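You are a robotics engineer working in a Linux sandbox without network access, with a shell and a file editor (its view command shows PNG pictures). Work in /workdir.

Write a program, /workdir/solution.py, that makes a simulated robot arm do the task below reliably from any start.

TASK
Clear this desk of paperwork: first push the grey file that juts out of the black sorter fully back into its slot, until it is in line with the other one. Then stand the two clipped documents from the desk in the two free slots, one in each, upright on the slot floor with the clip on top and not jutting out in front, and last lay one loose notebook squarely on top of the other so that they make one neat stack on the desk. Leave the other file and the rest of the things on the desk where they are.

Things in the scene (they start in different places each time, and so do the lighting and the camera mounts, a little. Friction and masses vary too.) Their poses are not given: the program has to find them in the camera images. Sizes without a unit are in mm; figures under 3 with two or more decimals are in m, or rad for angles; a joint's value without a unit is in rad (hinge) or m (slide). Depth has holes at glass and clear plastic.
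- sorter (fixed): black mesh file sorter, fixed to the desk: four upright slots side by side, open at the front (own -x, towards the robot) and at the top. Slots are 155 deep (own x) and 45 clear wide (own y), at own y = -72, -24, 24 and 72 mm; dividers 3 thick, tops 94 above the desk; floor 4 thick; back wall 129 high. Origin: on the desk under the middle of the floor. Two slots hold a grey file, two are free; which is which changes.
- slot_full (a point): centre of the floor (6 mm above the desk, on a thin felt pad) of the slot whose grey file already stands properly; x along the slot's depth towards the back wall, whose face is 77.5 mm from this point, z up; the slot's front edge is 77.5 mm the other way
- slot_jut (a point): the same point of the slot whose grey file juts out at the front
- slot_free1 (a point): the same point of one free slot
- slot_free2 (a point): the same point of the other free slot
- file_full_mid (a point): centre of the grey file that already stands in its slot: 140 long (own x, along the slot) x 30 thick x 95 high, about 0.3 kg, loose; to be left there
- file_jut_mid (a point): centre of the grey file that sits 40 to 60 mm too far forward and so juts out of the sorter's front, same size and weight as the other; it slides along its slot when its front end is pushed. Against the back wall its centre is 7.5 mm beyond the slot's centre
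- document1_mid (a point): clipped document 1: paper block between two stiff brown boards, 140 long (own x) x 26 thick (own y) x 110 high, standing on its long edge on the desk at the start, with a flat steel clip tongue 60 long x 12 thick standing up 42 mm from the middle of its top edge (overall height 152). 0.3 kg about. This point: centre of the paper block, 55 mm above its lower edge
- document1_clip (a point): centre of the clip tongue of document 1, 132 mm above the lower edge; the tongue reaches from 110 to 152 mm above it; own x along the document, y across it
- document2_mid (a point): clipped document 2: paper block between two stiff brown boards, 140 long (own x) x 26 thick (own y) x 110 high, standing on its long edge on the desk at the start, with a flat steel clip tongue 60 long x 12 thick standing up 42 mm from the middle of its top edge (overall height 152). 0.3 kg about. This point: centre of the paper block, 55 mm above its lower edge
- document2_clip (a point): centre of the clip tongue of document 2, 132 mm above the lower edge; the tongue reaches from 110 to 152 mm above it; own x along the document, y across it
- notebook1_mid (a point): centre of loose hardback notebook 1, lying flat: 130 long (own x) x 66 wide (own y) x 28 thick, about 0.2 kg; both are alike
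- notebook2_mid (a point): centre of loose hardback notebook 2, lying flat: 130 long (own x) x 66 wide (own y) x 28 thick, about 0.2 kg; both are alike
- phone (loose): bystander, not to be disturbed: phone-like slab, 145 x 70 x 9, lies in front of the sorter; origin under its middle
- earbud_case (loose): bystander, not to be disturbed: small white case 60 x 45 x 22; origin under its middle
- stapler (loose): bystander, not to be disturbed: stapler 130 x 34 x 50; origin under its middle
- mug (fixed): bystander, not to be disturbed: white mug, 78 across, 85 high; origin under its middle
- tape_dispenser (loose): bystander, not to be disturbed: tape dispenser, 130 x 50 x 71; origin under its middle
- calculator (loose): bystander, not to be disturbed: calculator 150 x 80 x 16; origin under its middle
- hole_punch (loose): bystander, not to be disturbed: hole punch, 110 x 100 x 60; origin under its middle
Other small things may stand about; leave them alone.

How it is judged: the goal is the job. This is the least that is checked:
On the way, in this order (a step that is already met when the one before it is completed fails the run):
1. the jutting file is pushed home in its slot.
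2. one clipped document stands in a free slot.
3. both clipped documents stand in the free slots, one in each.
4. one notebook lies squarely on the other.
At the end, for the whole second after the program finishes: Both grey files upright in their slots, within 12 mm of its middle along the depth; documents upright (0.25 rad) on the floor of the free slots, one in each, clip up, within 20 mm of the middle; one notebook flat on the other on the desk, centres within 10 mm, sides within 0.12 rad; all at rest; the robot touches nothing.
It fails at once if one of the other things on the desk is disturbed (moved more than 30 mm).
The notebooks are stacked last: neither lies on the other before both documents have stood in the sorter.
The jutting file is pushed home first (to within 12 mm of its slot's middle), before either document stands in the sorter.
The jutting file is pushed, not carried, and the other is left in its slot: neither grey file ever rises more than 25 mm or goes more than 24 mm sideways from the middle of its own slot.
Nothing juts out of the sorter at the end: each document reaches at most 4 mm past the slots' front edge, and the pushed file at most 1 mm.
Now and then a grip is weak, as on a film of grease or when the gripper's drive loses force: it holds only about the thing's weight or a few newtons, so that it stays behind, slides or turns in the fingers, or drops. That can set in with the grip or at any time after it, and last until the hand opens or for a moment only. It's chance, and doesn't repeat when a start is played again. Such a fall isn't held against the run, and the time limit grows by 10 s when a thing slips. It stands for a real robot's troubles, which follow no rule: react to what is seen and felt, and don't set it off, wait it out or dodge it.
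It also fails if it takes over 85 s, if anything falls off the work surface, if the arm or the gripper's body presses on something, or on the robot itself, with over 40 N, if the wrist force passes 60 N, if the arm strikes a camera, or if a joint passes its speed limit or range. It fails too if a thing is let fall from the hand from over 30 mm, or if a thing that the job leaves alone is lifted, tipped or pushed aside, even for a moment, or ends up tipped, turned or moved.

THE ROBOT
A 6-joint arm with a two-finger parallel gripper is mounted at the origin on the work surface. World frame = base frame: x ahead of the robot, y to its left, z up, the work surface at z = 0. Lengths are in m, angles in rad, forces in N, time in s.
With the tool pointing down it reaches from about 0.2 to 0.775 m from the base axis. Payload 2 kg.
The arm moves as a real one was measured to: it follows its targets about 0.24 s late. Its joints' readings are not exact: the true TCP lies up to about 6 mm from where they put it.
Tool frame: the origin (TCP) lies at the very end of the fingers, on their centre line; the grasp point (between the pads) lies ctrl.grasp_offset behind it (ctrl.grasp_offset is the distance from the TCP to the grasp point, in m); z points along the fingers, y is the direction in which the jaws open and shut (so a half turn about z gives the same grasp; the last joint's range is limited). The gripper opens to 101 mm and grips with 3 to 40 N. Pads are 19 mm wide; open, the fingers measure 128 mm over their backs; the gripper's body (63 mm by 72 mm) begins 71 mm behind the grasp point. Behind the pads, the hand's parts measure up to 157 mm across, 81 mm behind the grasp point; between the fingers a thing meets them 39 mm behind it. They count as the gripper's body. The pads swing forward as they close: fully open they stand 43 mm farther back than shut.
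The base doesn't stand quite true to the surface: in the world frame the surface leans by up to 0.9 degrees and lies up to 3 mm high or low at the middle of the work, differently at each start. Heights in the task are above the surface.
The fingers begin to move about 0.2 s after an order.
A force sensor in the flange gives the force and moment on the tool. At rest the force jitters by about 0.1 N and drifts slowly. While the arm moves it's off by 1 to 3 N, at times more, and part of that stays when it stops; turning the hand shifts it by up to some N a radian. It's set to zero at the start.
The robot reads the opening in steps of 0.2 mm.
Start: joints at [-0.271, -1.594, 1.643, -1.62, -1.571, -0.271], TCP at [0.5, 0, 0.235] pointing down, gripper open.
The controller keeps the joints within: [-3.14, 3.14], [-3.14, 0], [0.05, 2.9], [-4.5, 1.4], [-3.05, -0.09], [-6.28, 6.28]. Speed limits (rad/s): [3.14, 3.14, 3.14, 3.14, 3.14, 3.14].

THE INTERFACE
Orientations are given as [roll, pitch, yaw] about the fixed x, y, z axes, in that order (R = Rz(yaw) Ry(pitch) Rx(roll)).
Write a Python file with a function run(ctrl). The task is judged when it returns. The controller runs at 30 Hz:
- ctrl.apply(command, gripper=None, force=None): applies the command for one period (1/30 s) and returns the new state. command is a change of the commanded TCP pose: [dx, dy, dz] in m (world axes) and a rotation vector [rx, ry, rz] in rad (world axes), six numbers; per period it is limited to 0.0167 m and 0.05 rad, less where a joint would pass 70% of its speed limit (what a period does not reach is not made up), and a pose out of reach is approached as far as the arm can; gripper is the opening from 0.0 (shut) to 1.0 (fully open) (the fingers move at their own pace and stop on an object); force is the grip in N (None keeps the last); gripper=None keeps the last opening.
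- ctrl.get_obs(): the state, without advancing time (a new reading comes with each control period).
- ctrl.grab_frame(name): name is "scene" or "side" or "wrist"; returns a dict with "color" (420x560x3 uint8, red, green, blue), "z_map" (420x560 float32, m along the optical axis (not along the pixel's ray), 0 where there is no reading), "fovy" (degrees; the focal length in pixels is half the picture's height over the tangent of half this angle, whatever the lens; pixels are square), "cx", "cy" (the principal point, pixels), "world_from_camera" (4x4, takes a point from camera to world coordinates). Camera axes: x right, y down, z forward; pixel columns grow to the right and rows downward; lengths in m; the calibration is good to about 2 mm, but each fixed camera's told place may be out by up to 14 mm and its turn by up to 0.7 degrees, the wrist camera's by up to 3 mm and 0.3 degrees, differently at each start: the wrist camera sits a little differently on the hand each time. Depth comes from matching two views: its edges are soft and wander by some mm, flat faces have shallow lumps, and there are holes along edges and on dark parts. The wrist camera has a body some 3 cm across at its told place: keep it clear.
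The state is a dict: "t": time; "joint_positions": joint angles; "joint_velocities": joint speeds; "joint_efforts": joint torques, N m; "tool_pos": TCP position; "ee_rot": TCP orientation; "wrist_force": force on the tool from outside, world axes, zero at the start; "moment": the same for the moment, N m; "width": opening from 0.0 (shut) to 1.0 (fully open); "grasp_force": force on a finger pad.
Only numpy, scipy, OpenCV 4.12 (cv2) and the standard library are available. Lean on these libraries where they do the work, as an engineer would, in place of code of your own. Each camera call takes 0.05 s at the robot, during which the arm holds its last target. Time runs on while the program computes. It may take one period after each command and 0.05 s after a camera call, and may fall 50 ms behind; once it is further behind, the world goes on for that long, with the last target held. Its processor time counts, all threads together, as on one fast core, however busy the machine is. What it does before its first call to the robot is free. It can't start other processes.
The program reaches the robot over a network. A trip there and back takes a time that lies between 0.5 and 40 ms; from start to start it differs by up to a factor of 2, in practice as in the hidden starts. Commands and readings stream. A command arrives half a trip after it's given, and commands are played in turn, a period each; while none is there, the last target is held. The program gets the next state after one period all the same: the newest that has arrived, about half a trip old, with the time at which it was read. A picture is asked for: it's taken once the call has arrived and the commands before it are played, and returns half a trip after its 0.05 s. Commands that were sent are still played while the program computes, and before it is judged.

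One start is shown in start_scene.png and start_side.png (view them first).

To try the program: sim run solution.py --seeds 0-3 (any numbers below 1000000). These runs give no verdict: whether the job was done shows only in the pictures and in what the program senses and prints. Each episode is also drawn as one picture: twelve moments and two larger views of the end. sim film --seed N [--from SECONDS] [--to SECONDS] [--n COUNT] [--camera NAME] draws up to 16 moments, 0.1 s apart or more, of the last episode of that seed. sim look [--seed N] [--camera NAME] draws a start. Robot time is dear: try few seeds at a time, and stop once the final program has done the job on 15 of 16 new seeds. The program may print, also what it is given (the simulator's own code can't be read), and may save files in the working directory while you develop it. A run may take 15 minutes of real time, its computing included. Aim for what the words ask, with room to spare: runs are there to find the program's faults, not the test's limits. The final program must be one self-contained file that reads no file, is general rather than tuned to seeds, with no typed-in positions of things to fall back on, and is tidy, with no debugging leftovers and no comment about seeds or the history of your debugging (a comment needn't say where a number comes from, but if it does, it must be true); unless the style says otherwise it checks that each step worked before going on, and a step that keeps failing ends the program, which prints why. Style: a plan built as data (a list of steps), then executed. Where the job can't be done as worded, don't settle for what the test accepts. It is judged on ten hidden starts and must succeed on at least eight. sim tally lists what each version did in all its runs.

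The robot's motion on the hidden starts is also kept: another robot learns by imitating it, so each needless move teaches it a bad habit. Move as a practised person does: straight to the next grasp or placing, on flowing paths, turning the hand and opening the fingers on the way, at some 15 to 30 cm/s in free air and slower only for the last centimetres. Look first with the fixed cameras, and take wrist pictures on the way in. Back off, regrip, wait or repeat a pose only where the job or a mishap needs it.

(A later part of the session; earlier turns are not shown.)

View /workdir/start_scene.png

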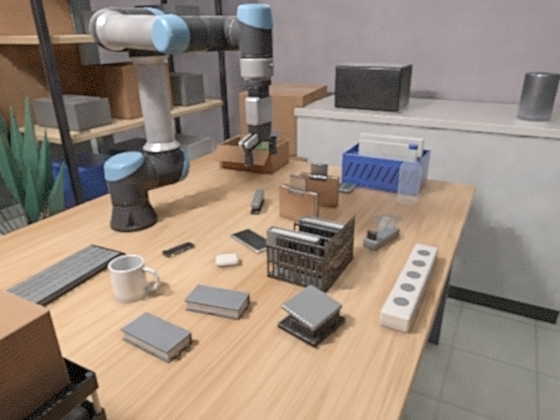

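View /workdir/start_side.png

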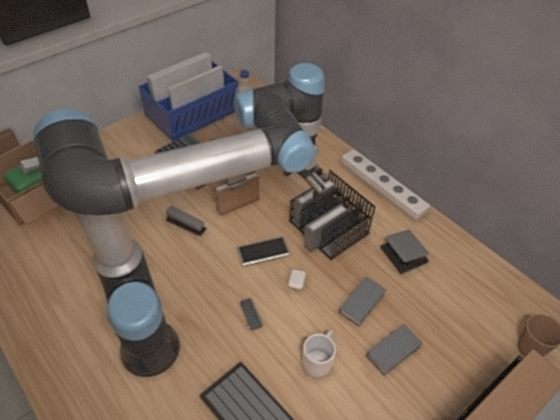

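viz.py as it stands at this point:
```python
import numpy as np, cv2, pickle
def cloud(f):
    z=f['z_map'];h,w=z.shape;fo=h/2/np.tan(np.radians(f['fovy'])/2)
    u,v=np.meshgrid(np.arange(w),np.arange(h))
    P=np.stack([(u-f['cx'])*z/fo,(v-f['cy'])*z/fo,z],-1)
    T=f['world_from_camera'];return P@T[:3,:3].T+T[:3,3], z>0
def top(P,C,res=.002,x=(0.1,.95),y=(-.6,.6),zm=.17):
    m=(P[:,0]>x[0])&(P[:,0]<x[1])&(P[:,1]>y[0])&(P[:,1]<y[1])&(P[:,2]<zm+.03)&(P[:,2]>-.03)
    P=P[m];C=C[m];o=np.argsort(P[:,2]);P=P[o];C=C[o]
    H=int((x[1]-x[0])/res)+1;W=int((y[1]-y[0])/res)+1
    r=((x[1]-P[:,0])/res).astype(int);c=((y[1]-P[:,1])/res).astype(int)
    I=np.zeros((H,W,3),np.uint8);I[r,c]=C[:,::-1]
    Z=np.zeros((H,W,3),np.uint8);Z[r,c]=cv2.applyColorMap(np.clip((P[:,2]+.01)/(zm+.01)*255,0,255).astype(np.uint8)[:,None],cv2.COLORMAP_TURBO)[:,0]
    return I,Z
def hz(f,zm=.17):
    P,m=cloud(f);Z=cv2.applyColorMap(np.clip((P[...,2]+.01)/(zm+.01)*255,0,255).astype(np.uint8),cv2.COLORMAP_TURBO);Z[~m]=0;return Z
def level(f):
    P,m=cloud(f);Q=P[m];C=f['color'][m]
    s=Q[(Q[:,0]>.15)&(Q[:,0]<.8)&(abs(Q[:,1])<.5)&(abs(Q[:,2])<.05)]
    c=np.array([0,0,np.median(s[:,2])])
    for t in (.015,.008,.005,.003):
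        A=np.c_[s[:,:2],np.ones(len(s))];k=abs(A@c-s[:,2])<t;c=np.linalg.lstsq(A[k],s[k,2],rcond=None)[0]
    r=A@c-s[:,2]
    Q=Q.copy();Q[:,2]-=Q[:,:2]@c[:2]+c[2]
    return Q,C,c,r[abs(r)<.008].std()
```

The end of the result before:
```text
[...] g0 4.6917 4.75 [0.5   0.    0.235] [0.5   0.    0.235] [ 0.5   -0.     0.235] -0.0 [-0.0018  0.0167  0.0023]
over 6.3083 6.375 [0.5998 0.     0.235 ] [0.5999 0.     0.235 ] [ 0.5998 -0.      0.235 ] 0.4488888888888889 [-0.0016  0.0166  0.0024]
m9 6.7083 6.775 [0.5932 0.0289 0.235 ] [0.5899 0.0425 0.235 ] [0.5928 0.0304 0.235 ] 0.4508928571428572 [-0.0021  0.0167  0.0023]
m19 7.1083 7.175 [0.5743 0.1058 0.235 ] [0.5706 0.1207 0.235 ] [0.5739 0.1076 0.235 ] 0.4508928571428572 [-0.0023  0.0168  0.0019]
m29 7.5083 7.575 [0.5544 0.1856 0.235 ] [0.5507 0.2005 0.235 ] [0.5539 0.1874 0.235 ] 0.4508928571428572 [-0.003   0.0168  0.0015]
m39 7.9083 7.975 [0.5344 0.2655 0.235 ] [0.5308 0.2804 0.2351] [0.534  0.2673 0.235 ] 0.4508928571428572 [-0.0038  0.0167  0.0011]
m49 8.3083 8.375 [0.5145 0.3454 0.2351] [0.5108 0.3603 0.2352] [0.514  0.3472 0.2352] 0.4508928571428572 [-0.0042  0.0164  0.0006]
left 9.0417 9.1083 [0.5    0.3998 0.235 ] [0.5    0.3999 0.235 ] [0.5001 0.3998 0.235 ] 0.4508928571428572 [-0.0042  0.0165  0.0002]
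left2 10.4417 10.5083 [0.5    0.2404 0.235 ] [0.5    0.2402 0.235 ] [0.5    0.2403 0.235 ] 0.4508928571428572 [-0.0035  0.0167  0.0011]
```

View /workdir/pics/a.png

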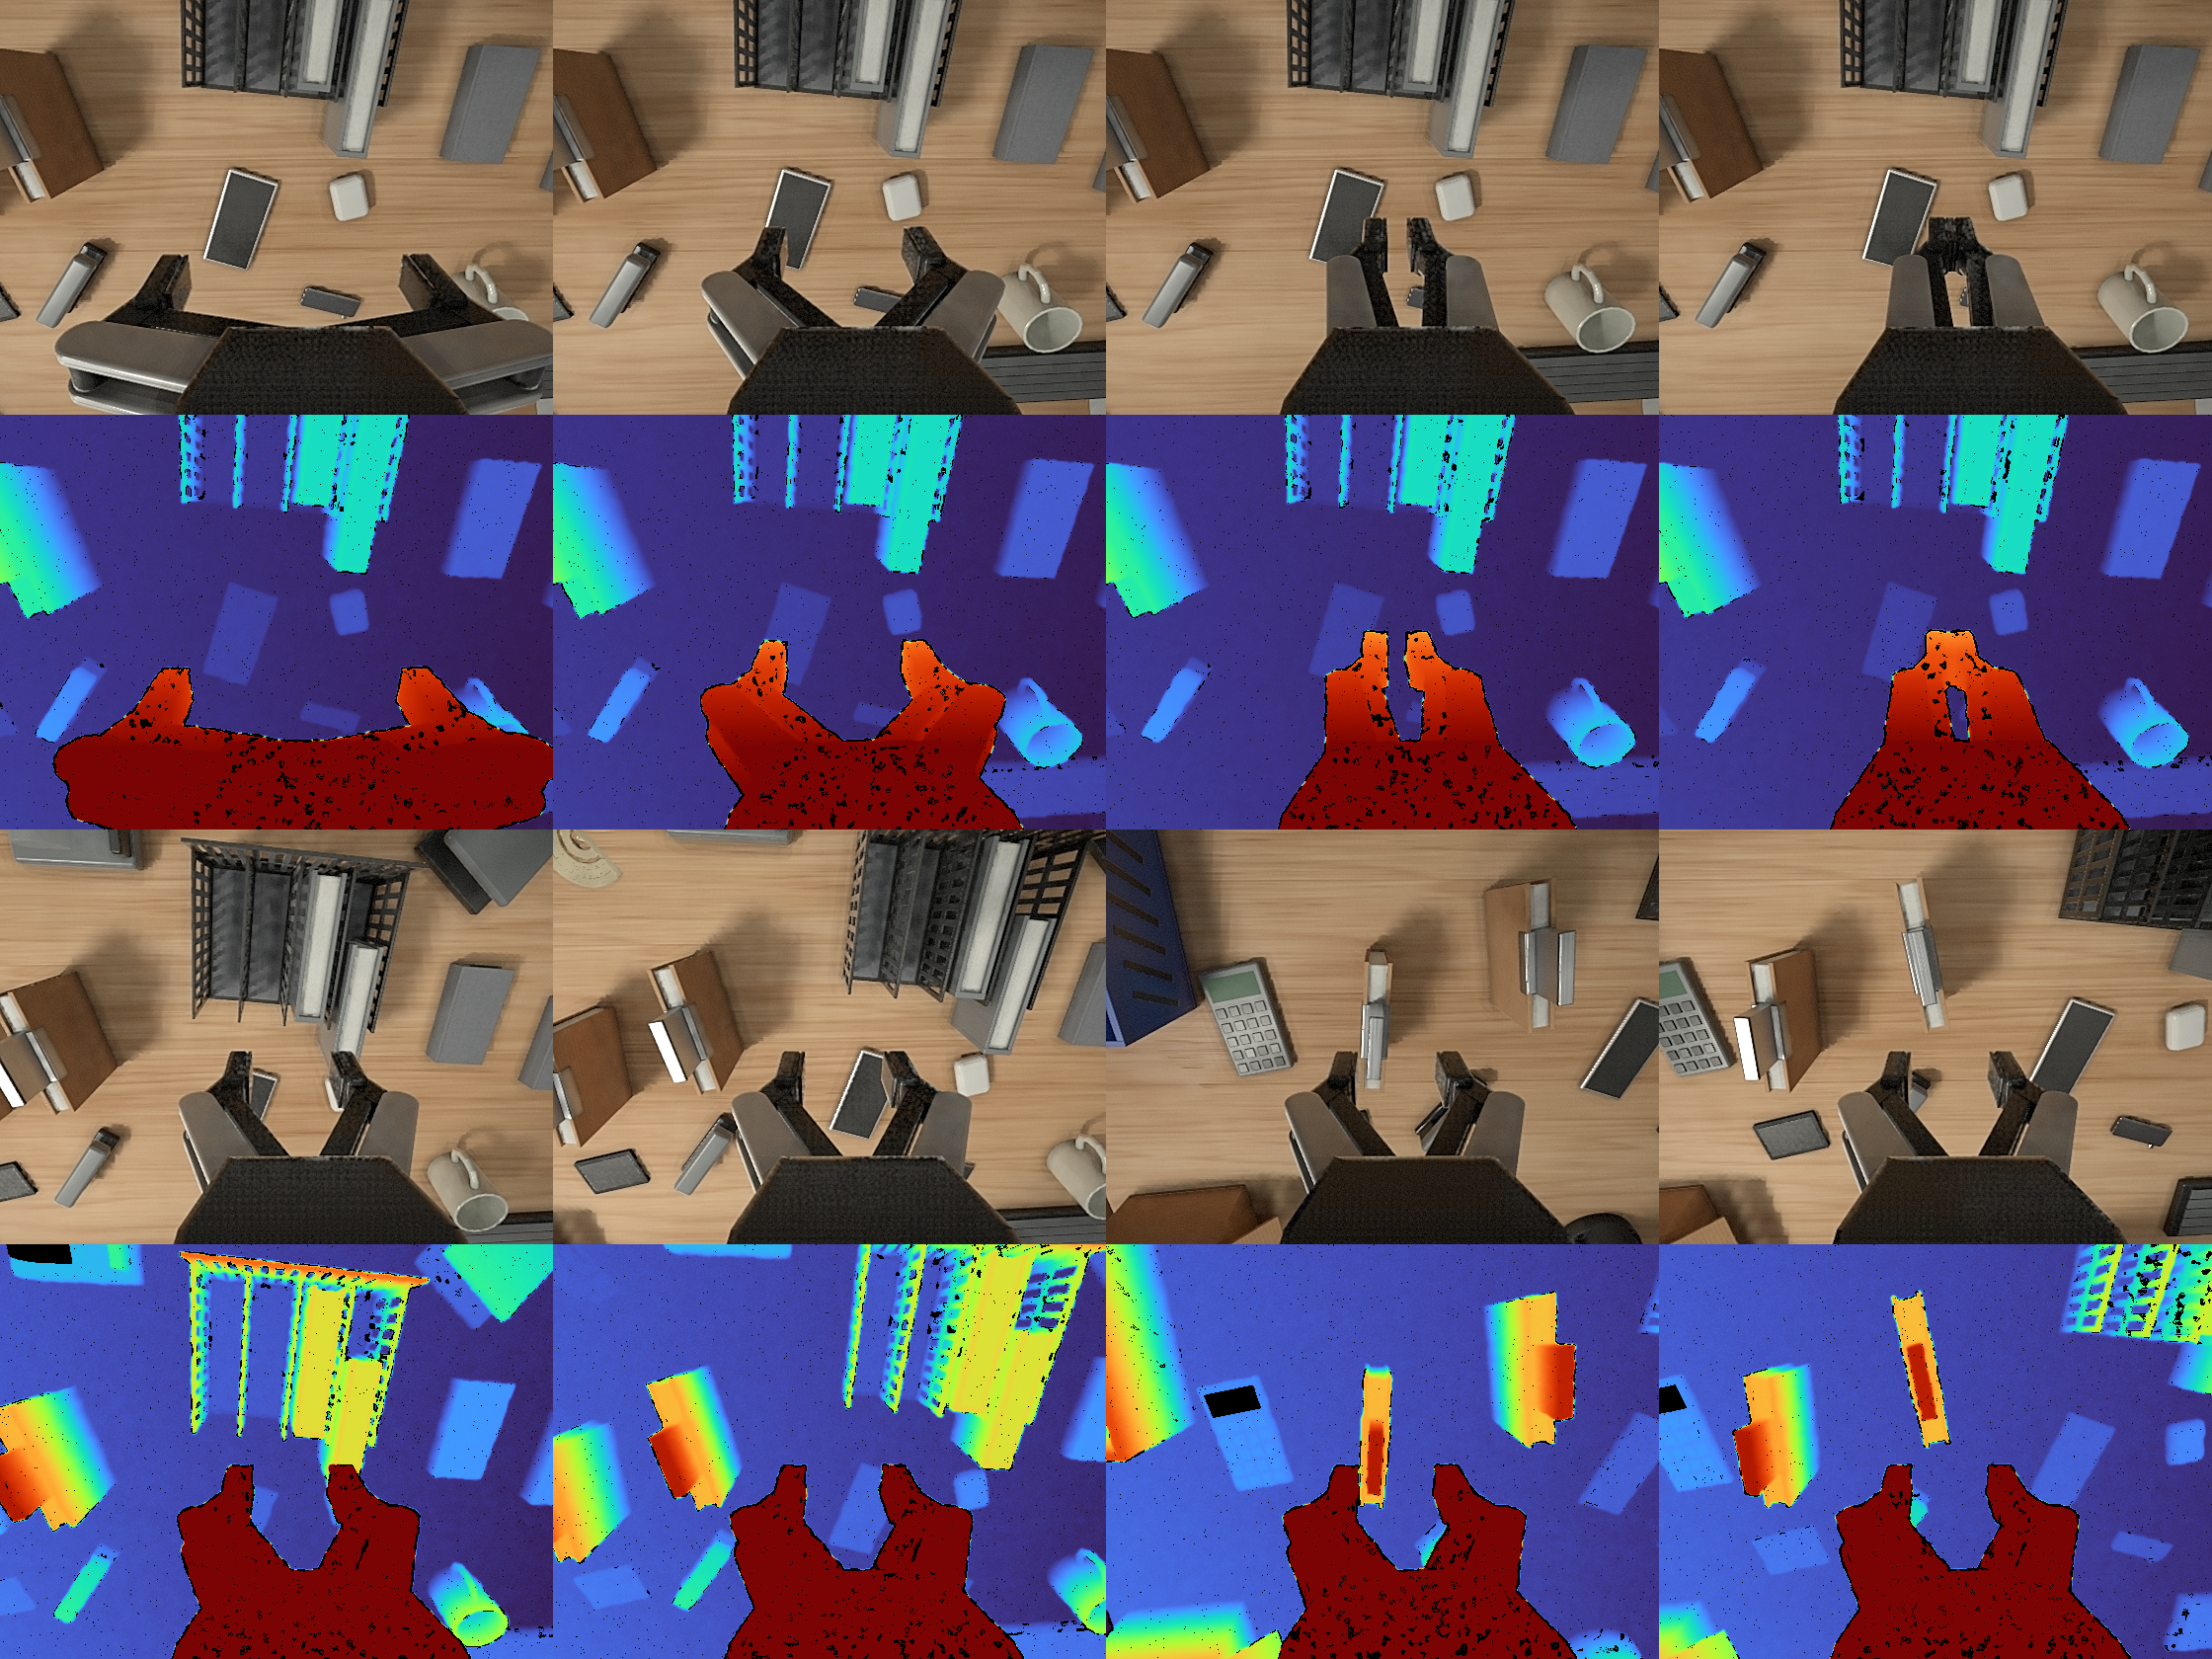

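```bash
cd /workdir; cat >> viz.py <<'E'
def scat(a,b,C,ra,rb,s=2000):
    W=int((ra[1]-ra[0])*s);H=int((rb[1]-rb[0])*s);I=np.full((H,W,3),(255,235,220),np.uint8)
    for g in np.arange(np.ceil(ra[0]*100),ra[1]*100): I[:,min(W-1,int((g/100-ra[0])*s))]=(200,200,200) if g%5 else (0,0,255)
    for g in np.arange(np.ceil(rb[0]*100),rb[1]*100): I[min(H-1,int((rb[1]-g/100)*s))]=(200,200,200) if g%5 else (0,0,255)
    c=((a-ra[0])*s).astype(int);r=((rb[1]-b)*s).astype(int);k=(c>=0)&(c<W)&(r>=0)&(r<H);I[r[k],c[k]]=C[k][:,::-1]*.7;return I
def pad(L):
    H=max(i.shape[0] for i in L);return np.hstack([np.pad(i,((0,H-i.shape[0]),(0,4),(0,0))) for i in L])
def vpad(L):
    W=max(i.shape[1] for i in L);return np.vstack([np.pad(i,((0,4),(0,W-i.shape[1]),(0,0))) for i in L])
E
python3 -c "
from viz import *
np.set_printoptions(precision=4,suppress=True,linewidth=150)
F,L=pickle.load(open('data/ex1.pkl','rb'))
im=[]
for t,f,a,b in F[:6]+[F[7]]:
  P,m=cloud(f);P=P[m]-b['tool_pos'];C=f['color'][m];k=P[:,2]>-.02;P=P[k];C=C[k]
  q=P[abs(P[:,0])<.015];z0=np.sort(q[:,2])[60];q=q[(q[:,2]<z0+.018)&(q[:,2]>z0)]
  print(t,z0,np.percentile(q[:,1],[1,99]),np.median(q[:,0]))
  if t in('g1','g0.85','g0.65','g0'):im.append(scat(P[:,1],P[:,2],C,(-.08,.08),(-.02,.11),2500))
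  if t=='g0':im.append(scat(P[:,0],P[:,2],C,(-.02,.06),(-.02,.11),2500))
def loc(P,c,a):
  R=np.array([[np.cos(a),-np.sin(a)],[np.sin(a),np.cos(a)]]);return np.c_[(P[:,:2]-c)@R,P[:,2]]
for t,f,a,b in F[7:]:
  P,C,_,_=level(f);k=(np.hypot(P[:,0]-.53,P[:,1]-.25)<.09)&(P[:,2]>.145)&(P[:,2]<.16)
  print(t,np.median(P[k],0) if k.any() else None)
P,C,_,_=level(F[14][1]);k=(np.hypot(P[:,0]-.53,P[:,1]-.25)<.09)&(P[:,2]>.1)&(P[:,2]<.16)
c=P[k,:2].mean(0);v=np.linalg.svd(P[k,:2]-c,full_matrices=False)[2][0];a=np.arctan(v[1]/v[0]);im2=[]
for i in (14,13):
  P,C,_,_=level(F[i][1]);Q=loc(P,c,a);k=(abs(Q[:,0])<.1)&(abs(Q[:,1])<.04);Q=Q[k];C=C[k]
  im2+=[scat(Q[:,0],Q[:,2],C,(-.1,.1),(-.01,.17),3000),scat(Q[:,1],Q[:,2],C,(-.04,.04),(-.01,.17),3000)]
im3=[]
for i in (0,7):
  P,C,_,_=level(F[i][1]);k=(P[:,2]>.08)&(P[:,2]<.14)
  im3+=[scat(-P[k,1],P[k,0],C[k],(-.12,.12),(.5,.75),2500)]
Q=loc(P,[.65,0],-.075);k=(abs(Q[:,1])<.1)
im3+=[scat(Q[k,0],Q[k,2],C[k],(-.14,.1),(-.01,.15),2500)]
cv2.imwrite('pics/a.png',vpad([pad(im),pad(im2),pad(im3)]))
"
```

View /workdir/pics/a.png

```text
g1 0.04087946737023471 [-0.067   0.0665] 0.006359493629027102
g0.85 0.02020629865711654 [-0.059   0.0591] 0.006199653727964105
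g0.65 0.009098069919717039 [-0.0503  0.0524] 0.007097896836238293
g0.4 0.0049669401080068565 [-0.0566  0.0414] 0.007540716906117517
g0.12 0.0015977324354042588 [-0.0247  0.0207] 0.007950358625774756
g0 0.004334601671538929 [-0.0159  0.0161] 0.008025944000954022
over 0.0032315910927995795 [-0.0392  0.037 ] 0.007304667645844143
over [0.5318 0.2526 0.1512]
m9 [0.5428 0.2551 0.1513]
m19 [0.5418 0.256  0.1515]
m29 [0.542  0.2567 0.1515]
m39 [0.541  0.2581 0.1518]
m49 [0.541  0.2596 0.1517]
left [0.5407 0.2602 0.1516]
left2 [0.5407 0.2579 0.1518]
```

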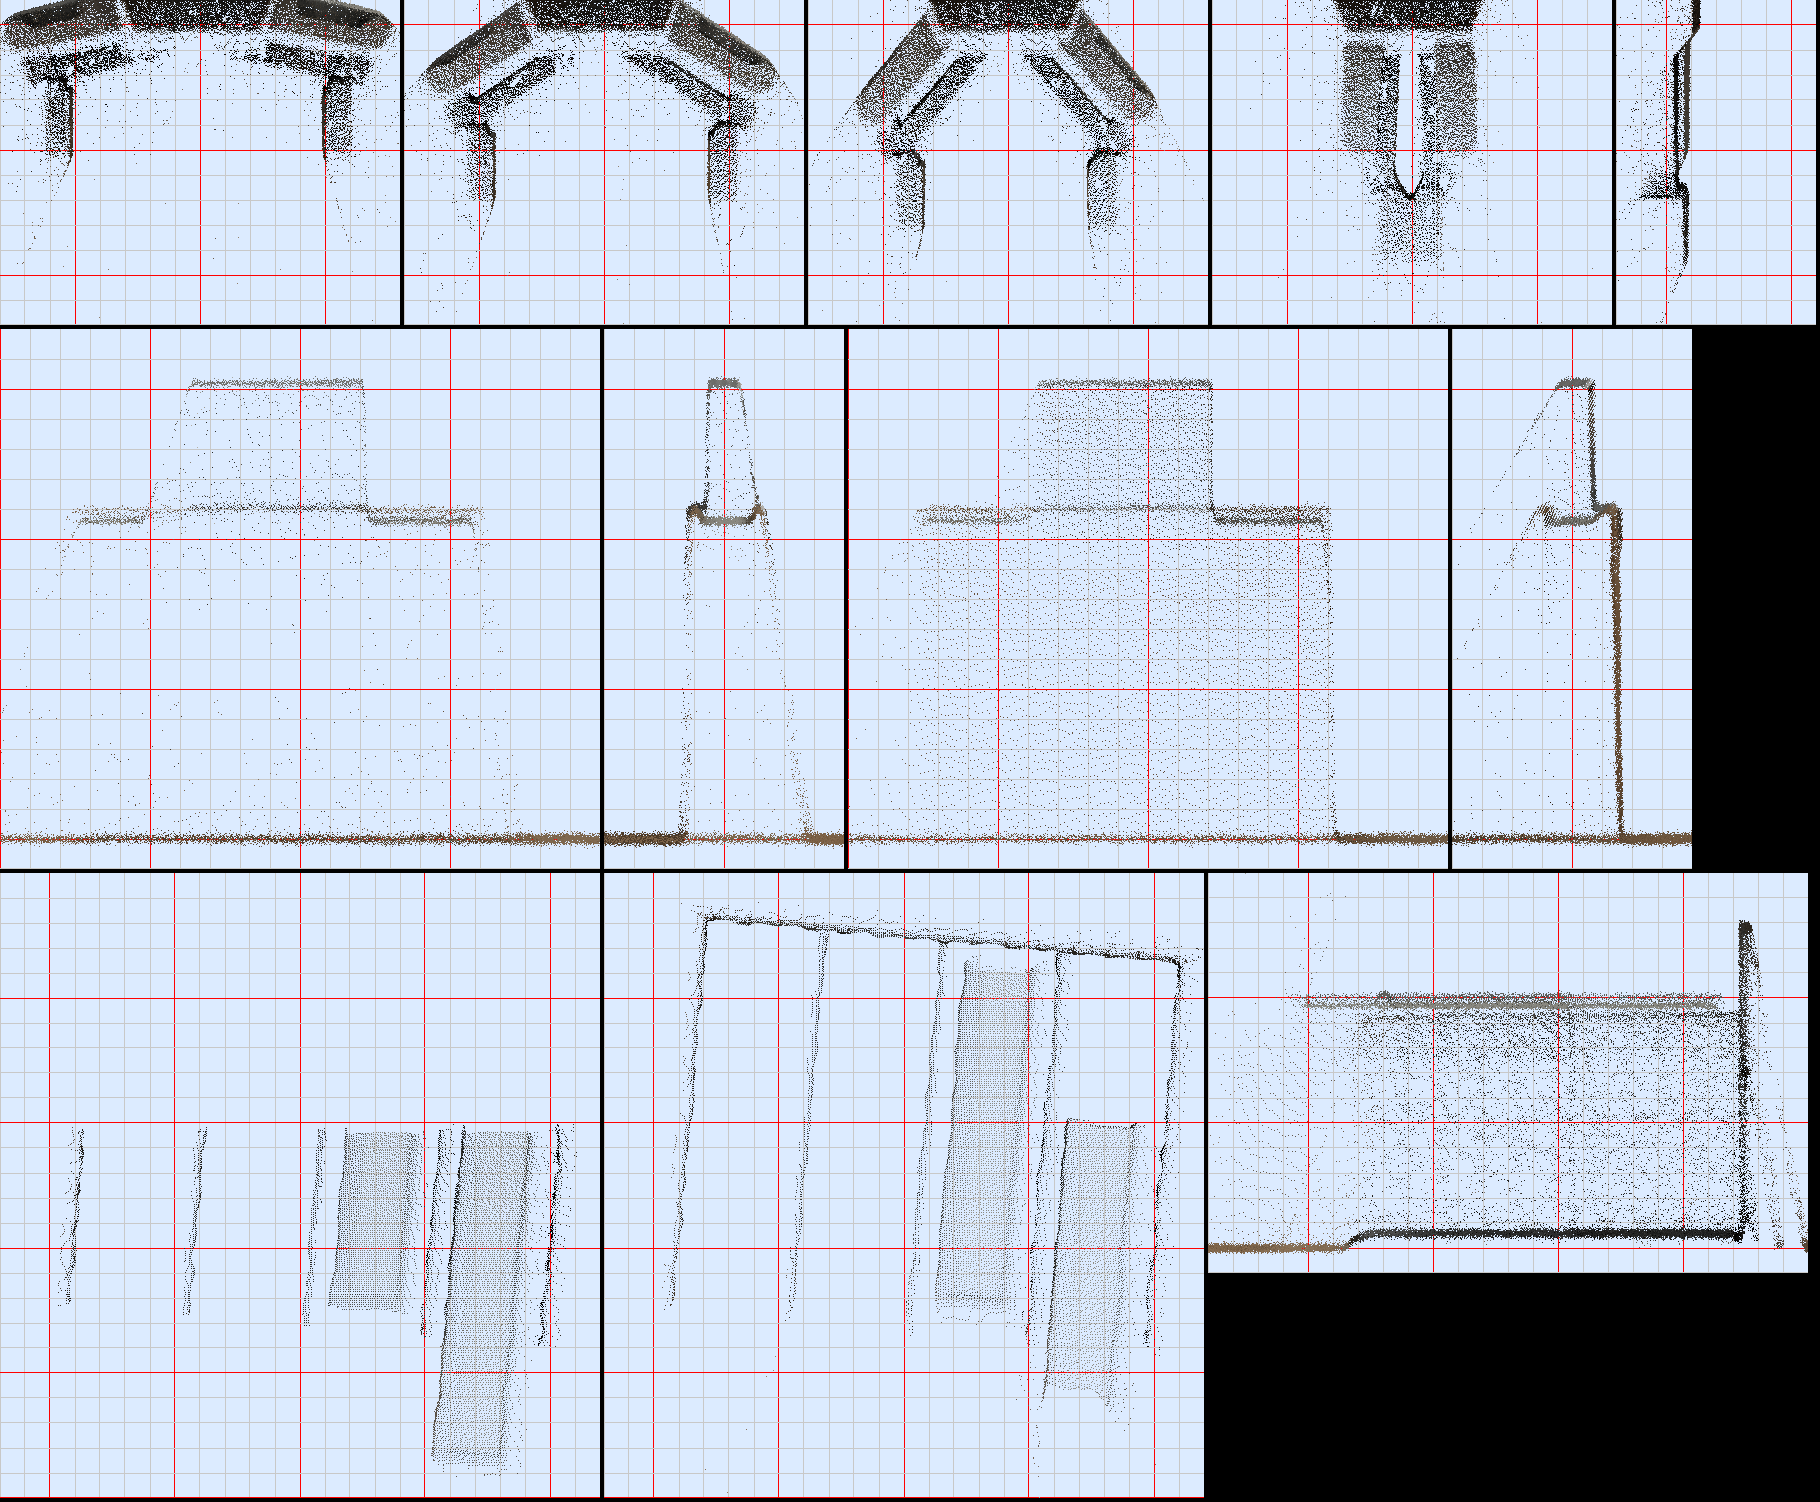

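```bash
cd /workdir; cat > p1.py <<'E'
"""Clear the desk: push the jutting file home, file two documents, stack two notebooks.

All planning is done in the desk frame: the world frame, tilted so that the desk is z = 0.
A hand pose is [x, y, z, yaw, pitch, roll]; with pitch = roll = 0 the fingers point down.
"""
from collections import deque, namedtuple
from dataclasses import dataclass

import cv2
import numpy as np
from scipy.spatial.transform import Rotation

cv2.setNumThreads(1)

# Things (m)
SLOT_Y = np.array([-0.072, -0.024, 0.024, 0.072])
SLOT_PITCH, SLOT_DEPTH, SLOT_FLOOR = 0.048, 0.155, 0.006
SORTER_WIDTH, DIVIDER_TOP = 0.195, 0.094
FILE_LENGTH, FILE_THICK, FILE_TOP = 0.140, 0.030, 0.101
DOC_LENGTH, DOC_THICK, DOC_HEIGHT = 0.140, 0.026, 0.110
CLIP_LENGTH, CLIP_THICK, CLIP_TOP = 0.060, 0.012, 0.152
BOOK_LENGTH, BOOK_WIDTH, BOOK_THICK = 0.130, 0.066, 0.028

# Robot
RATE = 30
REACH = (0.25, 0.76)
MAX_OPENING, PAD_WIDTH = 0.101, 0.019
FINGER_LINK, LINK_OFFSET = 0.055, 0.0032


class Mishap(Exception):
    """A step did not go as planned."""


# ---------------------------------------------------------------- geometry

def half_turn(angle):
    """The equivalent of an axis direction within a quarter turn of zero."""
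    return (angle + np.pi / 2) % np.pi - np.pi / 2


def distance(a, b):
    """Distance along the desk."""
    return np.linalg.norm(np.asarray(a)[..., :2] - np.asarray(b)[..., :2], axis=-1)


def span(values, trim=0.5):
    return np.percentile(values, [trim, 100 - trim], axis=0)


@dataclass
class Spot:
    """A place and heading on the desk; z is the height of the thing's reference surface."""
    xy: np.ndarray
    yaw: float
    z: float = 0.0

    @property
    def axes(self):
        c, s = np.cos(self.yaw), np.sin(self.yaw)
        return np.array([[c, -s], [s, c]])

    def local(self, points):
        return (np.asarray(points)[..., :2] - self.xy) @ self.axes

    def at(self, x, y=0.0):
        return self.xy + self.axes @ [x, y]

    def covers(self, points, length, width):
        return np.all(np.abs(self.local(points)) < [length / 2, width / 2], axis=-1)

    def pose(self, x=0.0, y=0.0, z=0.0, pitch=0.0, roll=0.0):
        """The hand pose at an offset from this spot, turned like it."""
        return np.array([*self.at(x, y), self.z + z, self.yaw, pitch, roll])


def fit_rectangle(points):
    """Outline of the points seen from above: its Spot (x along the long side) and size."""
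    _, (a, b), angle = cv2.minAreaRect(np.ascontiguousarray(points[:, :2], np.float32) * 1000)
    spot = Spot(np.zeros(2), half_turn(np.radians(angle + (90 if a < b else 0))),
                float(np.median(points[:, 2])))
    low, high = span(spot.local(points))
    spot.xy = spot.at(*(low + high) / 2)
    return spot, high - low


def fit_plane(points, tolerances):
    """Coefficients (a, b, c) of the dominant, nearly level plane z = ax + by + c."""
    design = np.c_[points[:, :2], np.ones(len(points))]
    plane = np.array([0, 0, np.median(points[:, 2])])
    for tolerance in tolerances:
        near = np.abs(design @ plane - points[:, 2]) < tolerance
        plane = np.linalg.lstsq(design[near], points[near, 2], rcond=None)[0]
    return plane


def clusters(points, cell, least):
    """Groups of points that hang together seen from above, largest first."""
    if len(points) < least:
        return []
    index = ((points[:, :2] - points[:, :2].min(0)) / cell).astype(int)
    grid = np.zeros(index.max(0) + 1, np.uint8)
    grid[index[:, 0], index[:, 1]] = 1
    labels = cv2.connectedComponents(grid)[1][index[:, 0], index[:, 1]]
    counts = np.bincount(labels)
    return [points[labels == i] for i in np.argsort(-counts) if counts[i] >= least]


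def within_reach(points):
    radius = np.hypot(points[..., 0], points[..., 1])
    return (radius > REACH[0]) & (radius < REACH[1])


# ---------------------------------------------------------------- perception

def unproject(frame, target_from_camera):
    """The picture's points, and a mask that leaves out holes and smeared depth edges."""
    depth = cv2.medianBlur(frame["z_map"], 3)
    rows, cols = depth.shape
    focal = float(rows / 2 / np.tan(np.radians(frame["fovy"]) / 2))
    u = ((np.arange(cols) - frame["cx"]) / focal).astype(np.float32)
    v = ((np.arange(rows) - frame["cy"]) / focal).astype(np.float32)
    points = cv2.transform(cv2.merge([depth * u, depth * v[:, None], depth]), target_from_camera[:3])
    jump = cv2.morphologyEx(depth, cv2.MORPH_GRADIENT, np.ones((3, 3), np.uint8))
    return points, (depth > 0) & (jump < depth * (12 / focal))


def desk_plane(points, valid):
    sample = points[::6, ::6][valid[::6, ::6]]
    sample = sample[within_reach(sample) & (sample[:, 0] > 0) & (np.abs(sample[:, 2]) < 0.045)]
    if len(sample) < 100:
        raise Mishap("the camera does not see the desk")
    return fit_plane(sample, (0.012, 0.006, 0.004, 0.003))


def levelling(frame):
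    """The rigid correction, about the camera, that puts the desk it sees at z = 0."""
    camera = frame["world_from_camera"]
    a, b, c = desk_plane(*unproject(frame, camera))
    correction = np.eye(4)
    turn = correction[:3, :3] = Rotation.from_rotvec([-b, a, 0]).as_matrix()
    correction[:2, 3] = (camera[:3, 3] - turn @ camera[:3, 3])[:2]
    correction[2, 3] = -c
    return correction


class View:
    """One depth picture as points in the desk frame, z being the height above the desk in it."""

    def __init__(self, frame, desk_from_camera):
        self.grid, self.valid = unproject(frame, desk_from_camera)
        self.color = frame["color"]
        self.eye = desk_from_camera[:3, 3]
        self.plane = desk_plane(self.grid, self.valid).astype(np.float32)
        self.grid[..., 2] -= self.desk_z(self.grid)
        self.height = np.ascontiguousarray(self.grid[..., 2])

    def desk_z(self, points):
        """Where the arm will meet the desk here; its readings err differently in each posture."""
        return points[..., 0] * self.plane[0] + points[..., 1] * self.plane[1] + self.plane[2]

    def band(self, low, high):
        return self.valid & (self.height > low) & (self.height < high)

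    def points(self, low, high):
        return self.grid[self.band(low, high)]

    def patches(self, mask, least):
        """The points of each connected region of a mask."""
        mask = cv2.morphologyEx(mask.astype(np.uint8), cv2.MORPH_OPEN, np.ones((3, 3), np.uint8))
        _, labels, stats, _ = cv2.connectedComponentsWithStats(mask, connectivity=4)
        return [self.grid[y:y + h, x:x + w][labels[y:y + h, x:x + w] == i]
                for i, (x, y, w, h, area) in enumerate(stats) if i and area >= least]

    def level_patches(self, low, high, least):
        """The upward faces between two heights."""
        dx, dy = (cv2.split(cv2.Sobel(self.grid, cv2.CV_32F, *order, ksize=5)) for order in ((1, 0), (0, 1)))
        normal = [dx[i - 2] * dy[i - 1] - dx[i - 1] * dy[i - 2] for i in range(3)]
        band = self.band(low, high)
        core = (band & (normal[2] ** 2 > normal[0] ** 2 + normal[1] ** 2)).astype(np.uint8)
        core = cv2.dilate(cv2.erode(core, np.ones((3, 3), np.uint8)), np.ones((7, 7), np.uint8))
        return self.patches(band & (core > 0), least)


def wrist_camera_shift(frame, tool_from_camera):
    """What the wrist camera's told place lacks, in tool axes, judged by the open fingers."""
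    points, valid = unproject(frame, tool_from_camera)
    behind = -points[..., 2] - pad_setback(MAX_OPENING)
    points = points[valid & (behind > 0.008) & (behind < 0.024)]
    faces, edges = [], []
    for side in (-1, 1):
        outward = side * points[:, 1] - MAX_OPENING / 2
        finger = np.abs(outward - 0.004) < 0.010
        edge = np.median(points[finger & (outward > 0.004), 0])
        faces.append(np.median(points[finger & (points[:, 0] < edge - 0.004), 1]))
        edges.append(edge)
    return np.clip(np.nan_to_num([PAD_WIDTH / 2 - np.mean(edges), -np.mean(faces), 0]), -0.004, 0.004)


def registration(view, reference):
    """The shift along the desk that lays a fixed camera's points on the wrist camera's."""
    cell, slack = 0.004, 10
    seen = reference.points(0.015, 0.16)
    corner = seen[:, :2].min(0) - slack * cell
    shape = ((seen[:, :2].max(0) - corner) / cell).astype(int) + slack + 1

    def raster(points):
        index = np.floor((points[:, :2] - corner) / cell).astype(int)
        index = index[np.all((index >= 0) & (index < shape), axis=1)]
        grid = np.zeros(shape, np.float32)
        grid[index[:, 0], index[:, 1]] = 1
        return cv2.GaussianBlur(grid, (0, 0), 1)

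    score = sum(cv2.matchTemplate(raster(view.points(*layer)),
                                  raster(reference.points(*layer))[slack:-slack, slack:-slack], cv2.TM_CCORR)
                for layer in ((0.015, 0.035), (0.035, 0.08), (0.08, 0.12)))
    return (slack - np.array(np.unravel_index(score.argmax(), score.shape))) * cell


def spot_sorter(view):
    """Rough centre of the sorter: the only broad thing of its height."""
    for group in clusters(view.points(0.07, 0.11), 0.014, 200):
        spot, size = fit_rectangle(group)
        if within_reach(spot.xy) and 0.12 < size[1] and 0.15 < size[0] < 0.28:
            return spot.xy
    return None


def measure_sorter(view, near):
    """The middle of the sorter's front edge on the desk, from the row of dividers."""
    points = view.points(0.07, 0.106)
    points = points[distance(points, near) < 0.16]
    files = [fit_rectangle(patch) for patch in view.level_patches(0.095, 0.105, 200)]
    files = [spot for spot, size in files if size[1] > 0.018 and distance(spot.xy, near) < 0.14]
    if not files:
        raise Mishap("no file is seen in the sorter")
    points = points[points[:, 2] < DIVIDER_TOP + 0.002]
    for spot in files:
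        points = points[~spot.covers(points, 2 * FILE_LENGTH, FILE_THICK + 0.006)]
    if len(points) < 100:
        raise Mishap("the sorter's dividers are not seen")

    sample = points[::len(points) // 1000 + 1, :2] - near
    yaws = np.arctan2(near[1], near[0]) + np.arange(-0.5, 0.5, 0.02)
    comb = np.exp(2j * np.pi / SLOT_PITCH * (sample @ [-np.sin(yaws), np.cos(yaws)])).sum(0)
    best = np.abs(comb).argmax()
    sorter = Spot(np.array(near), yaws[best])
    sorter.xy = sorter.at(0, np.angle(comb[best]) / (2 * np.pi) * SLOT_PITCH)
    for tolerance in (0.006, 0.004, 0.003):
        x, y = sorter.local(points).T
        tooth = np.round(y / SLOT_PITCH)
        miss = y - tooth * SLOT_PITCH
        on = np.abs(miss) < tolerance
        slope, offset = np.polyfit(x[on], miss[on], 1)
        sorter = Spot(sorter.at(0, offset), sorter.yaw + slope)

    support = {i: min(np.sum(on & (tooth == i)), 60) for i in range(-3, 4)}
    middle = max((0, -1, 1), key=lambda m: sum(support[m + i] for i in range(-2, 3)))
    tops = [x[on & (tooth == middle + i) & (points[:, 2] > DIVIDER_TOP - 0.012)] for i in range(-2, 3)]
    ends = sorted(np.sort(top)[2] for top in tops if len(top) > 20)
    if len(ends) < 2:
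        raise Mishap("the sorter's front edge is not seen")
    DBG.append((np.round(np.array(ends)-ends[1],4),middle,list(map(int,support.values()))))
    sorter.xy = sorter.at(ends[1], middle * SLOT_PITCH)
    sorter.z = float(view.desk_z(sorter.xy))
    return sorter


def measure_files(view, sorter):
    """For each slot that holds a file: where its front end is, in the sorter's axes."""
    points = view.points(FILE_TOP - 0.006, FILE_TOP + 0.004)
    x, y = sorter.local(points).T
    fronts = {}
    for slot, middle in enumerate(SLOT_Y):
        inside = (np.abs(y - middle) < 0.010) & (x > -0.09) & (x < SLOT_DEPTH)
        for top in clusters(points[inside], 0.004, 200)[:1]:
            fronts[slot] = span(sorter.local(top)[:, 0], 0.3)[0]
    return fronts


def standing_documents(view):
    """Upright documents, each as the Spot of the top of its clip."""
    points = view.points(0.095, 0.19)
    points = points[within_reach(points)]
    found = []
    for clip in clusters(points[points[:, 2] > 0.137], 0.008, 12):
        top = np.percentile(clip[:, 2], 90)
        spot, size = fit_rectangle(clip)
        if not (0.035 < size[0] < 0.08 and size[1] < 0.03 and 0.144 < top < 0.178):
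            continue
        ridge = clip[clip[:, 2] > top - 0.008]
        spot = fit_rectangle(ridge)[0]
        shoulder = top - (CLIP_TOP - DOC_HEIGHT)
        body = points[(np.abs(points[:, 2] - shoulder + 0.002) < 0.007) & spot.covers(points, 0.16, 0.05)]
        if len(body) > 50 and fit_rectangle(body)[1][0] > 0.09:
            spot.yaw = fit_rectangle(body)[0].yaw
        spot.z = float(top + view.desk_z(spot.xy))
        found.append((spot, abs(size[0] - CLIP_LENGTH)))
    return found


def flat_notebooks(view, level=BOOK_THICK):
    """Notebook covers at a height, each as its Spot and by how much its size is off."""
    found = []
    for patch in view.level_patches(level - 0.006, level + 0.007, 80):
        spot, size = fit_rectangle(patch)
        misfit = np.abs(size - [BOOK_LENGTH, BOOK_WIDTH]).max()
        if within_reach(spot.xy) and misfit < 0.025 and abs(spot.z - level) < 0.0035:
            spot.z += float(view.desk_z(spot.xy))
            found.append((spot, misfit))
    return found


def pad_setback(opening):
    """How far behind the TCP the fingertips stand at an opening."""
    shut, opened = (np.sqrt(FINGER_LINK ** 2 - (w / 2 + LINK_OFFSET) ** 2) for w in (0, opening))
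    return shut - opened
DBG=[]
E
cat > t1.py <<'E'
from p1 import *
import pickle,time
np.set_printoptions(precision=4,suppress=True,linewidth=170)
fm=lambda L:' '.join(f'({s.xy[0]:.3f},{s.xy[1]:.3f},{s.yaw:.2f},z{s.z:.3f},e{e*1e3:.0f})' for s,e in sorted(L,key=lambda a:a[0].xy[1]))
for s in range(12):
    d=pickle.load(open(f'data/start{s}.pkl','rb'));t=time.process_time()
    o=d['obs'];T=np.eye(4);T[:3,:3]=Rotation.from_euler('xyz',o['ee_rot']).as_matrix();T[:3,3]=o['tool_pos']
    sh=wrist_camera_shift(d['wrist'],np.linalg.inv(T)@d['wrist']['world_from_camera'])
    V={}
    print('---',s,sh)
    for n in ('wrist','scene','side'):
        L=levelling(d[n]);V[n]=View(d[n],L@d[n]['world_from_camera'])
        r=0
        if n!='wrist':
            r=registration(V[n],V['wrist']);V[n].grid[...,:2]+=r
        print(n,r,spot_sorter(V[n]),'D',fm(standing_documents(V[n])),'N',fm(flat_notebooks(V[n])))
    S=measure_sorter(V['wrist'],spot_sorter(V['side']));print(S,measure_files(V['wrist'],S),DBG[-1],time.process_time()-t)
F,_=pickle.load(open('data/ex1.pkl','rb'));L=levelling(F[0][1])
for tag,f,a,b in F:
  if a:
    t=time.process_time();v=View(f,L@f['world_from_camera']);t1=time.process_time()-t
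    print(tag,'D',fm(standing_documents(v)),'N',fm(flat_notebooks(v)),t1,time.process_time()-t)
    try:S=measure_sorter(v,np.array([.645,0]));print('   ',S,measure_files(v,S),DBG[-1],np.median(S.local(p:=v.points(.11,.13))[distance(p,S.at(.155))<.08,0]) if tag=='over' else '')
    except Exception as e:print(e)
E
python3 t1.py
```

```text
--- 0 [ 0.001 -0.001  0.   ]
wrist 0 None D  N (0.554,-0.254,-0.06,z0.028,e4)
scene [-0.004  0.012] [ 0.6241 -0.0185] D (0.545,0.254,0.19,z0.145,e17) N (0.504,-0.399,-0.06,z0.027,e3) (0.550,-0.255,-0.07,z0.028,e7)
side [0.    0.012] [ 0.6314 -0.0318] D (0.415,-0.623,-0.07,z0.151,e23) N (0.511,-0.399,-0.03,z0.027,e2) (0.552,-0.255,-0.08,z0.027,e4)
Spot(xy=array([ 0.5705, -0.0074]), yaw=np.float64(-0.0835190420261105), z=-2.3411276721291984e-07) {0: np.float64(-0.04965735570657381), 1: np.float64(0.00880478917899327)} (array([-0.0004,  0.    ,  0.0019,  0.002 ,  0.0033]), 0, [0, 60, 60, 60, 60, 60, 0]) 0.17761125599999994
--- 1 [0.0008 0.002  0.    ]
wrist 0 None D  N (0.579,-0.254,-0.17,z0.028,e3)
scene [-0.004  0.012] [0.6548 0.0232] D (0.493,-0.399,-0.13,z0.152,e7) (0.551,0.258,0.07,z0.146,e9) N (0.577,-0.255,-0.15,z0.028,e6)
side [-0.012  0.012] None D (0.424,-0.614,0.00,z0.147,e14) (0.491,-0.395,-0.14,z0.151,e5) N (0.577,-0.251,-0.21,z0.028,e10)
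Traceback (most recent call last):
  File "/workdir/t1.py", line 17, in <module>
    S=measure_sorter(V['wrist'],spot_sorter(V['side']));print(S,measure_files(V['wrist'],S),DBG[-1],time.process_time()-t)
  File "/workdir/p1.py", line 232, in measure_sorter
    points = points[distance(points, near) < 0.16]
                    ~~~~~~~~^^^^^^^^^^^^^^
  File "/workdir/p1.py", line 44, in distance
    return np.linalg.norm(np.asarray(a)[..., :2] - np.asarray(b)[..., :2], axis=-1)
                                                   ~~~~~~~~~~~~~^^^^^^^^^
IndexError: too many indices for array: array is 0-dimensional, but 1 were indexed
```

```bash
cd /workdir; python3 - <<'E'
s=open('p1.py').read()
a=s.index('def standing_documents');b=s.index('def flat_notebooks')
s=s[:a]+'''def standing_documents(view):
    """Free-standing documents, each as the Spot of its clip and by how much its size is off."""
    points = view.points(0.093, 0.185)
    found = []
    for group in clusters(points[np.abs(points[:, :2]).max(1) < 1], 0.010, 25):
        clip = group[group[:, 2] > DOC_HEIGHT + 0.012]
        if len(clip) < 12 or not 0.132 < clip[:, 2].max() < 0.175:
            continue
        (spot, size), (tongue, tongue_size) = fit_rectangle(group), fit_rectangle(clip)
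        if within_reach(spot.xy) and size[0] < 0.16 and size[1] < 0.045 and 0.035 < tongue_size[0] < 0.075:
            found.append((Spot(tongue.xy, spot.yaw, CLIP_TOP), abs(size[0] - DOC_LENGTH)))
    return found


'''+s[b:]
s=s.replace('''def spot_sorter(view):''','def spot_sorter(views):').replace('''    for group in clusters(view.points(0.07, 0.11), 0.014, 200):
''','''    points = np.vstack([view.points(0.08, 0.135) for view in views])
    for group in clusters(points[np.abs(points[:, :2]).max(1) < 1], 0.014, 200):
''')
open('p1.py','w').write(s)
s=open('t1.py').read()
s=s.replace("spot_sorter(V[n]),","").replace("S=measure_sorter(V['wrist'],spot_sorter(V['side']));","c=spot_sorter([V['side'],V['scene']]);print(c);S=measure_sorter(V['wrist'],c);")
open('t1.py','w').write(s)
E
python3 t1.py | sed 's/np.float64//g'
```

```text
--- 0 [ 0.001 -0.001  0.   ]
wrist 0 D  N (0.554,-0.254,-0.06,z0.028,e4)
scene [-0.004  0.012] D (0.545,0.253,0.23,z0.152,e16) (0.477,0.410,-0.11,z0.152,e11) N (0.504,-0.399,-0.06,z0.027,e3) (0.550,-0.255,-0.07,z0.028,e7)
side [0.    0.012] D  N (0.511,-0.399,-0.03,z0.027,e2) (0.552,-0.255,-0.08,z0.027,e4)
[ 0.6516 -0.0628]
Spot(xy=array([ 0.5706, -0.0074]), yaw=(-0.08484711043347688), z=-2.341956648447807e-07) {0: (-0.049699668736175026), 1: (0.008711991523089033)} (array([-0.0004,  0.    ,  0.0019,  0.0031,  0.0152]), 1, [0, 0, 60, 60, 60, 60, 60]) 0.22909531799999994
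--- 1 [0.0008 0.002  0.    ]
wrist 0 D  N (0.579,-0.254,-0.17,z0.028,e3)
scene [-0.004  0.012] D (0.494,-0.399,-0.11,z0.152,e11) (0.551,0.258,0.06,z0.152,e11) N (0.577,-0.255,-0.15,z0.028,e6)
side [-0.012  0.012] D  N (0.577,-0.251,-0.21,z0.028,e10)
[0.6463 0.0307]
Spot(xy=array([0.5772, 0.0256]), yaw=(0.0793451636068452), z=-5.41182455592212e-07) {2: (-0.0401813420410296), 3: (0.00820700680148402)} (array([-0.    ,  0.    ,  0.0005,  0.0025,  0.0026]), 0, [0, 60, 60, 60, 60, 60, 0]) 0.06731137200000004
--- 2 [ 0.0018 -0.0004  0.    ]
wrist 0 D (0.465,-0.260,0.09,z0.152,e6) N (0.494,0.265,-0.03,z0.028,e4)
scene [0.    0.008] D (0.465,-0.268,0.06,z0.152,e5) (0.524,0.406,-0.03,z0.152,e15) N (0.508,-0.403,0.15,z0.027,e6) (0.494,0.264,0.03,z0.029,e8)
side [0.    0.004] D (0.469,-0.268,-0.04,z0.152,e10) N (0.512,-0.406,0.12,z0.026,e8)
[ 0.6297 -0.0314]
Spot(xy=array([ 0.5506, -0.0064]), yaw=(-0.07557932183792766), z=1.7210550405870835e-07) {1: (0.008303408321283906), 2: (-0.042511674837593355)} (array([-0.0001,  0.    ,  0.0005,  0.0005,  0.0068]), 0, [0, 60, 60, 60, 60, 60, 0]) 0.07258657599999996
--- 3 [-0.0008 -0.0002  0.    ]
wrist 0 D  N (0.452,-0.250,-0.15,z0.028,e5) (0.578,0.260,0.06,z0.028,e4)
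scene [0.008 0.   ] D (0.484,-0.402,0.15,z0.152,e7) (0.517,0.414,-0.03,z0.152,e17) N (0.450,-0.252,-0.17,z0.027,e5)
side [ 0.012 -0.004] D (0.405,-0.623,0.02,z0.152,e97) (0.489,-0.402,0.08,z0.152,e11) N (0.452,-0.251,-0.18,z0.028,e10) (0.583,0.260,0.06,z0.027,e6)
[ 0.6256 -0.0357]
Spot(xy=array([ 0.5391, -0.0147]), yaw=(0.02015287399711938), z=2.9521380498687656e-06) {1: (0.009910419413866063), 2: (-0.033155043087673)} (array([-0.0007,  0.    ,  0.0008,  0.0015,  0.0037]), 0, [0, 60, 60, 60, 60, 60, 0]) 0.0668480709999999
--- 4 [-0.0005 -0.0003  0.    ]
wrist 0 D (0.457,0.257,-0.06,z0.152,e5) N (0.596,-0.242,0.04,z0.028,e2)
scene [0.004 0.004] D (0.457,0.257,0.02,z0.152,e18) (0.480,0.414,0.02,z0.152,e14) N (0.502,-0.404,-0.16,z0.028,e4) (0.592,-0.241,0.03,z0.028,e6)
side [0.    0.004] D  N (0.510,-0.406,-0.13,z0.028,e4) (0.597,-0.244,0.03,z0.027,e5)
[ 0.6827 -0.0158]
Spot(xy=array([0.569 , 0.0174]), yaw=(-0.07419170464276086), z=5.99175397389411e-08) {1: (0.009573663779386482), 3: (-0.03575432617084925)} (array([-0.0001,  0.    ,  0.0016,  0.0027,  0.0139]), 1, [0, 0, 60, 60, 60, 60, 60]) 0.06453968000000021
--- 5 [-0.0023 -0.0008  0.    ]
wrist 0 D  N (0.585,-0.269,-0.06,z0.028,e4)
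scene [0.004 0.008] D (0.547,-0.413,0.18,z0.152,e6) (0.552,0.260,0.14,z0.152,e12) N (0.587,-0.270,-0.07,z0.028,e5)
side [0.012 0.016] D  N (0.586,-0.269,-0.11,z0.027,e5)
[-0.0253  0.6514]
Traceback (most recent call last):
  File "/workdir/t1.py", line 17, in <module>
    c=spot_sorter([V['side'],V['scene']]);print(c);S=measure_sorter(V['wrist'],c);print(S,measure_files(V['wrist'],S),DBG[-1],time.process_time()-t)
                                                     ~~~~~~~~~~~~~~^^^^^^^^^^^^^^
  File "/workdir/p1.py", line 237, in measure_sorter
    raise Mishap("no file is seen in the sorter")
p1.Mishap: no file is seen in the sorter
```

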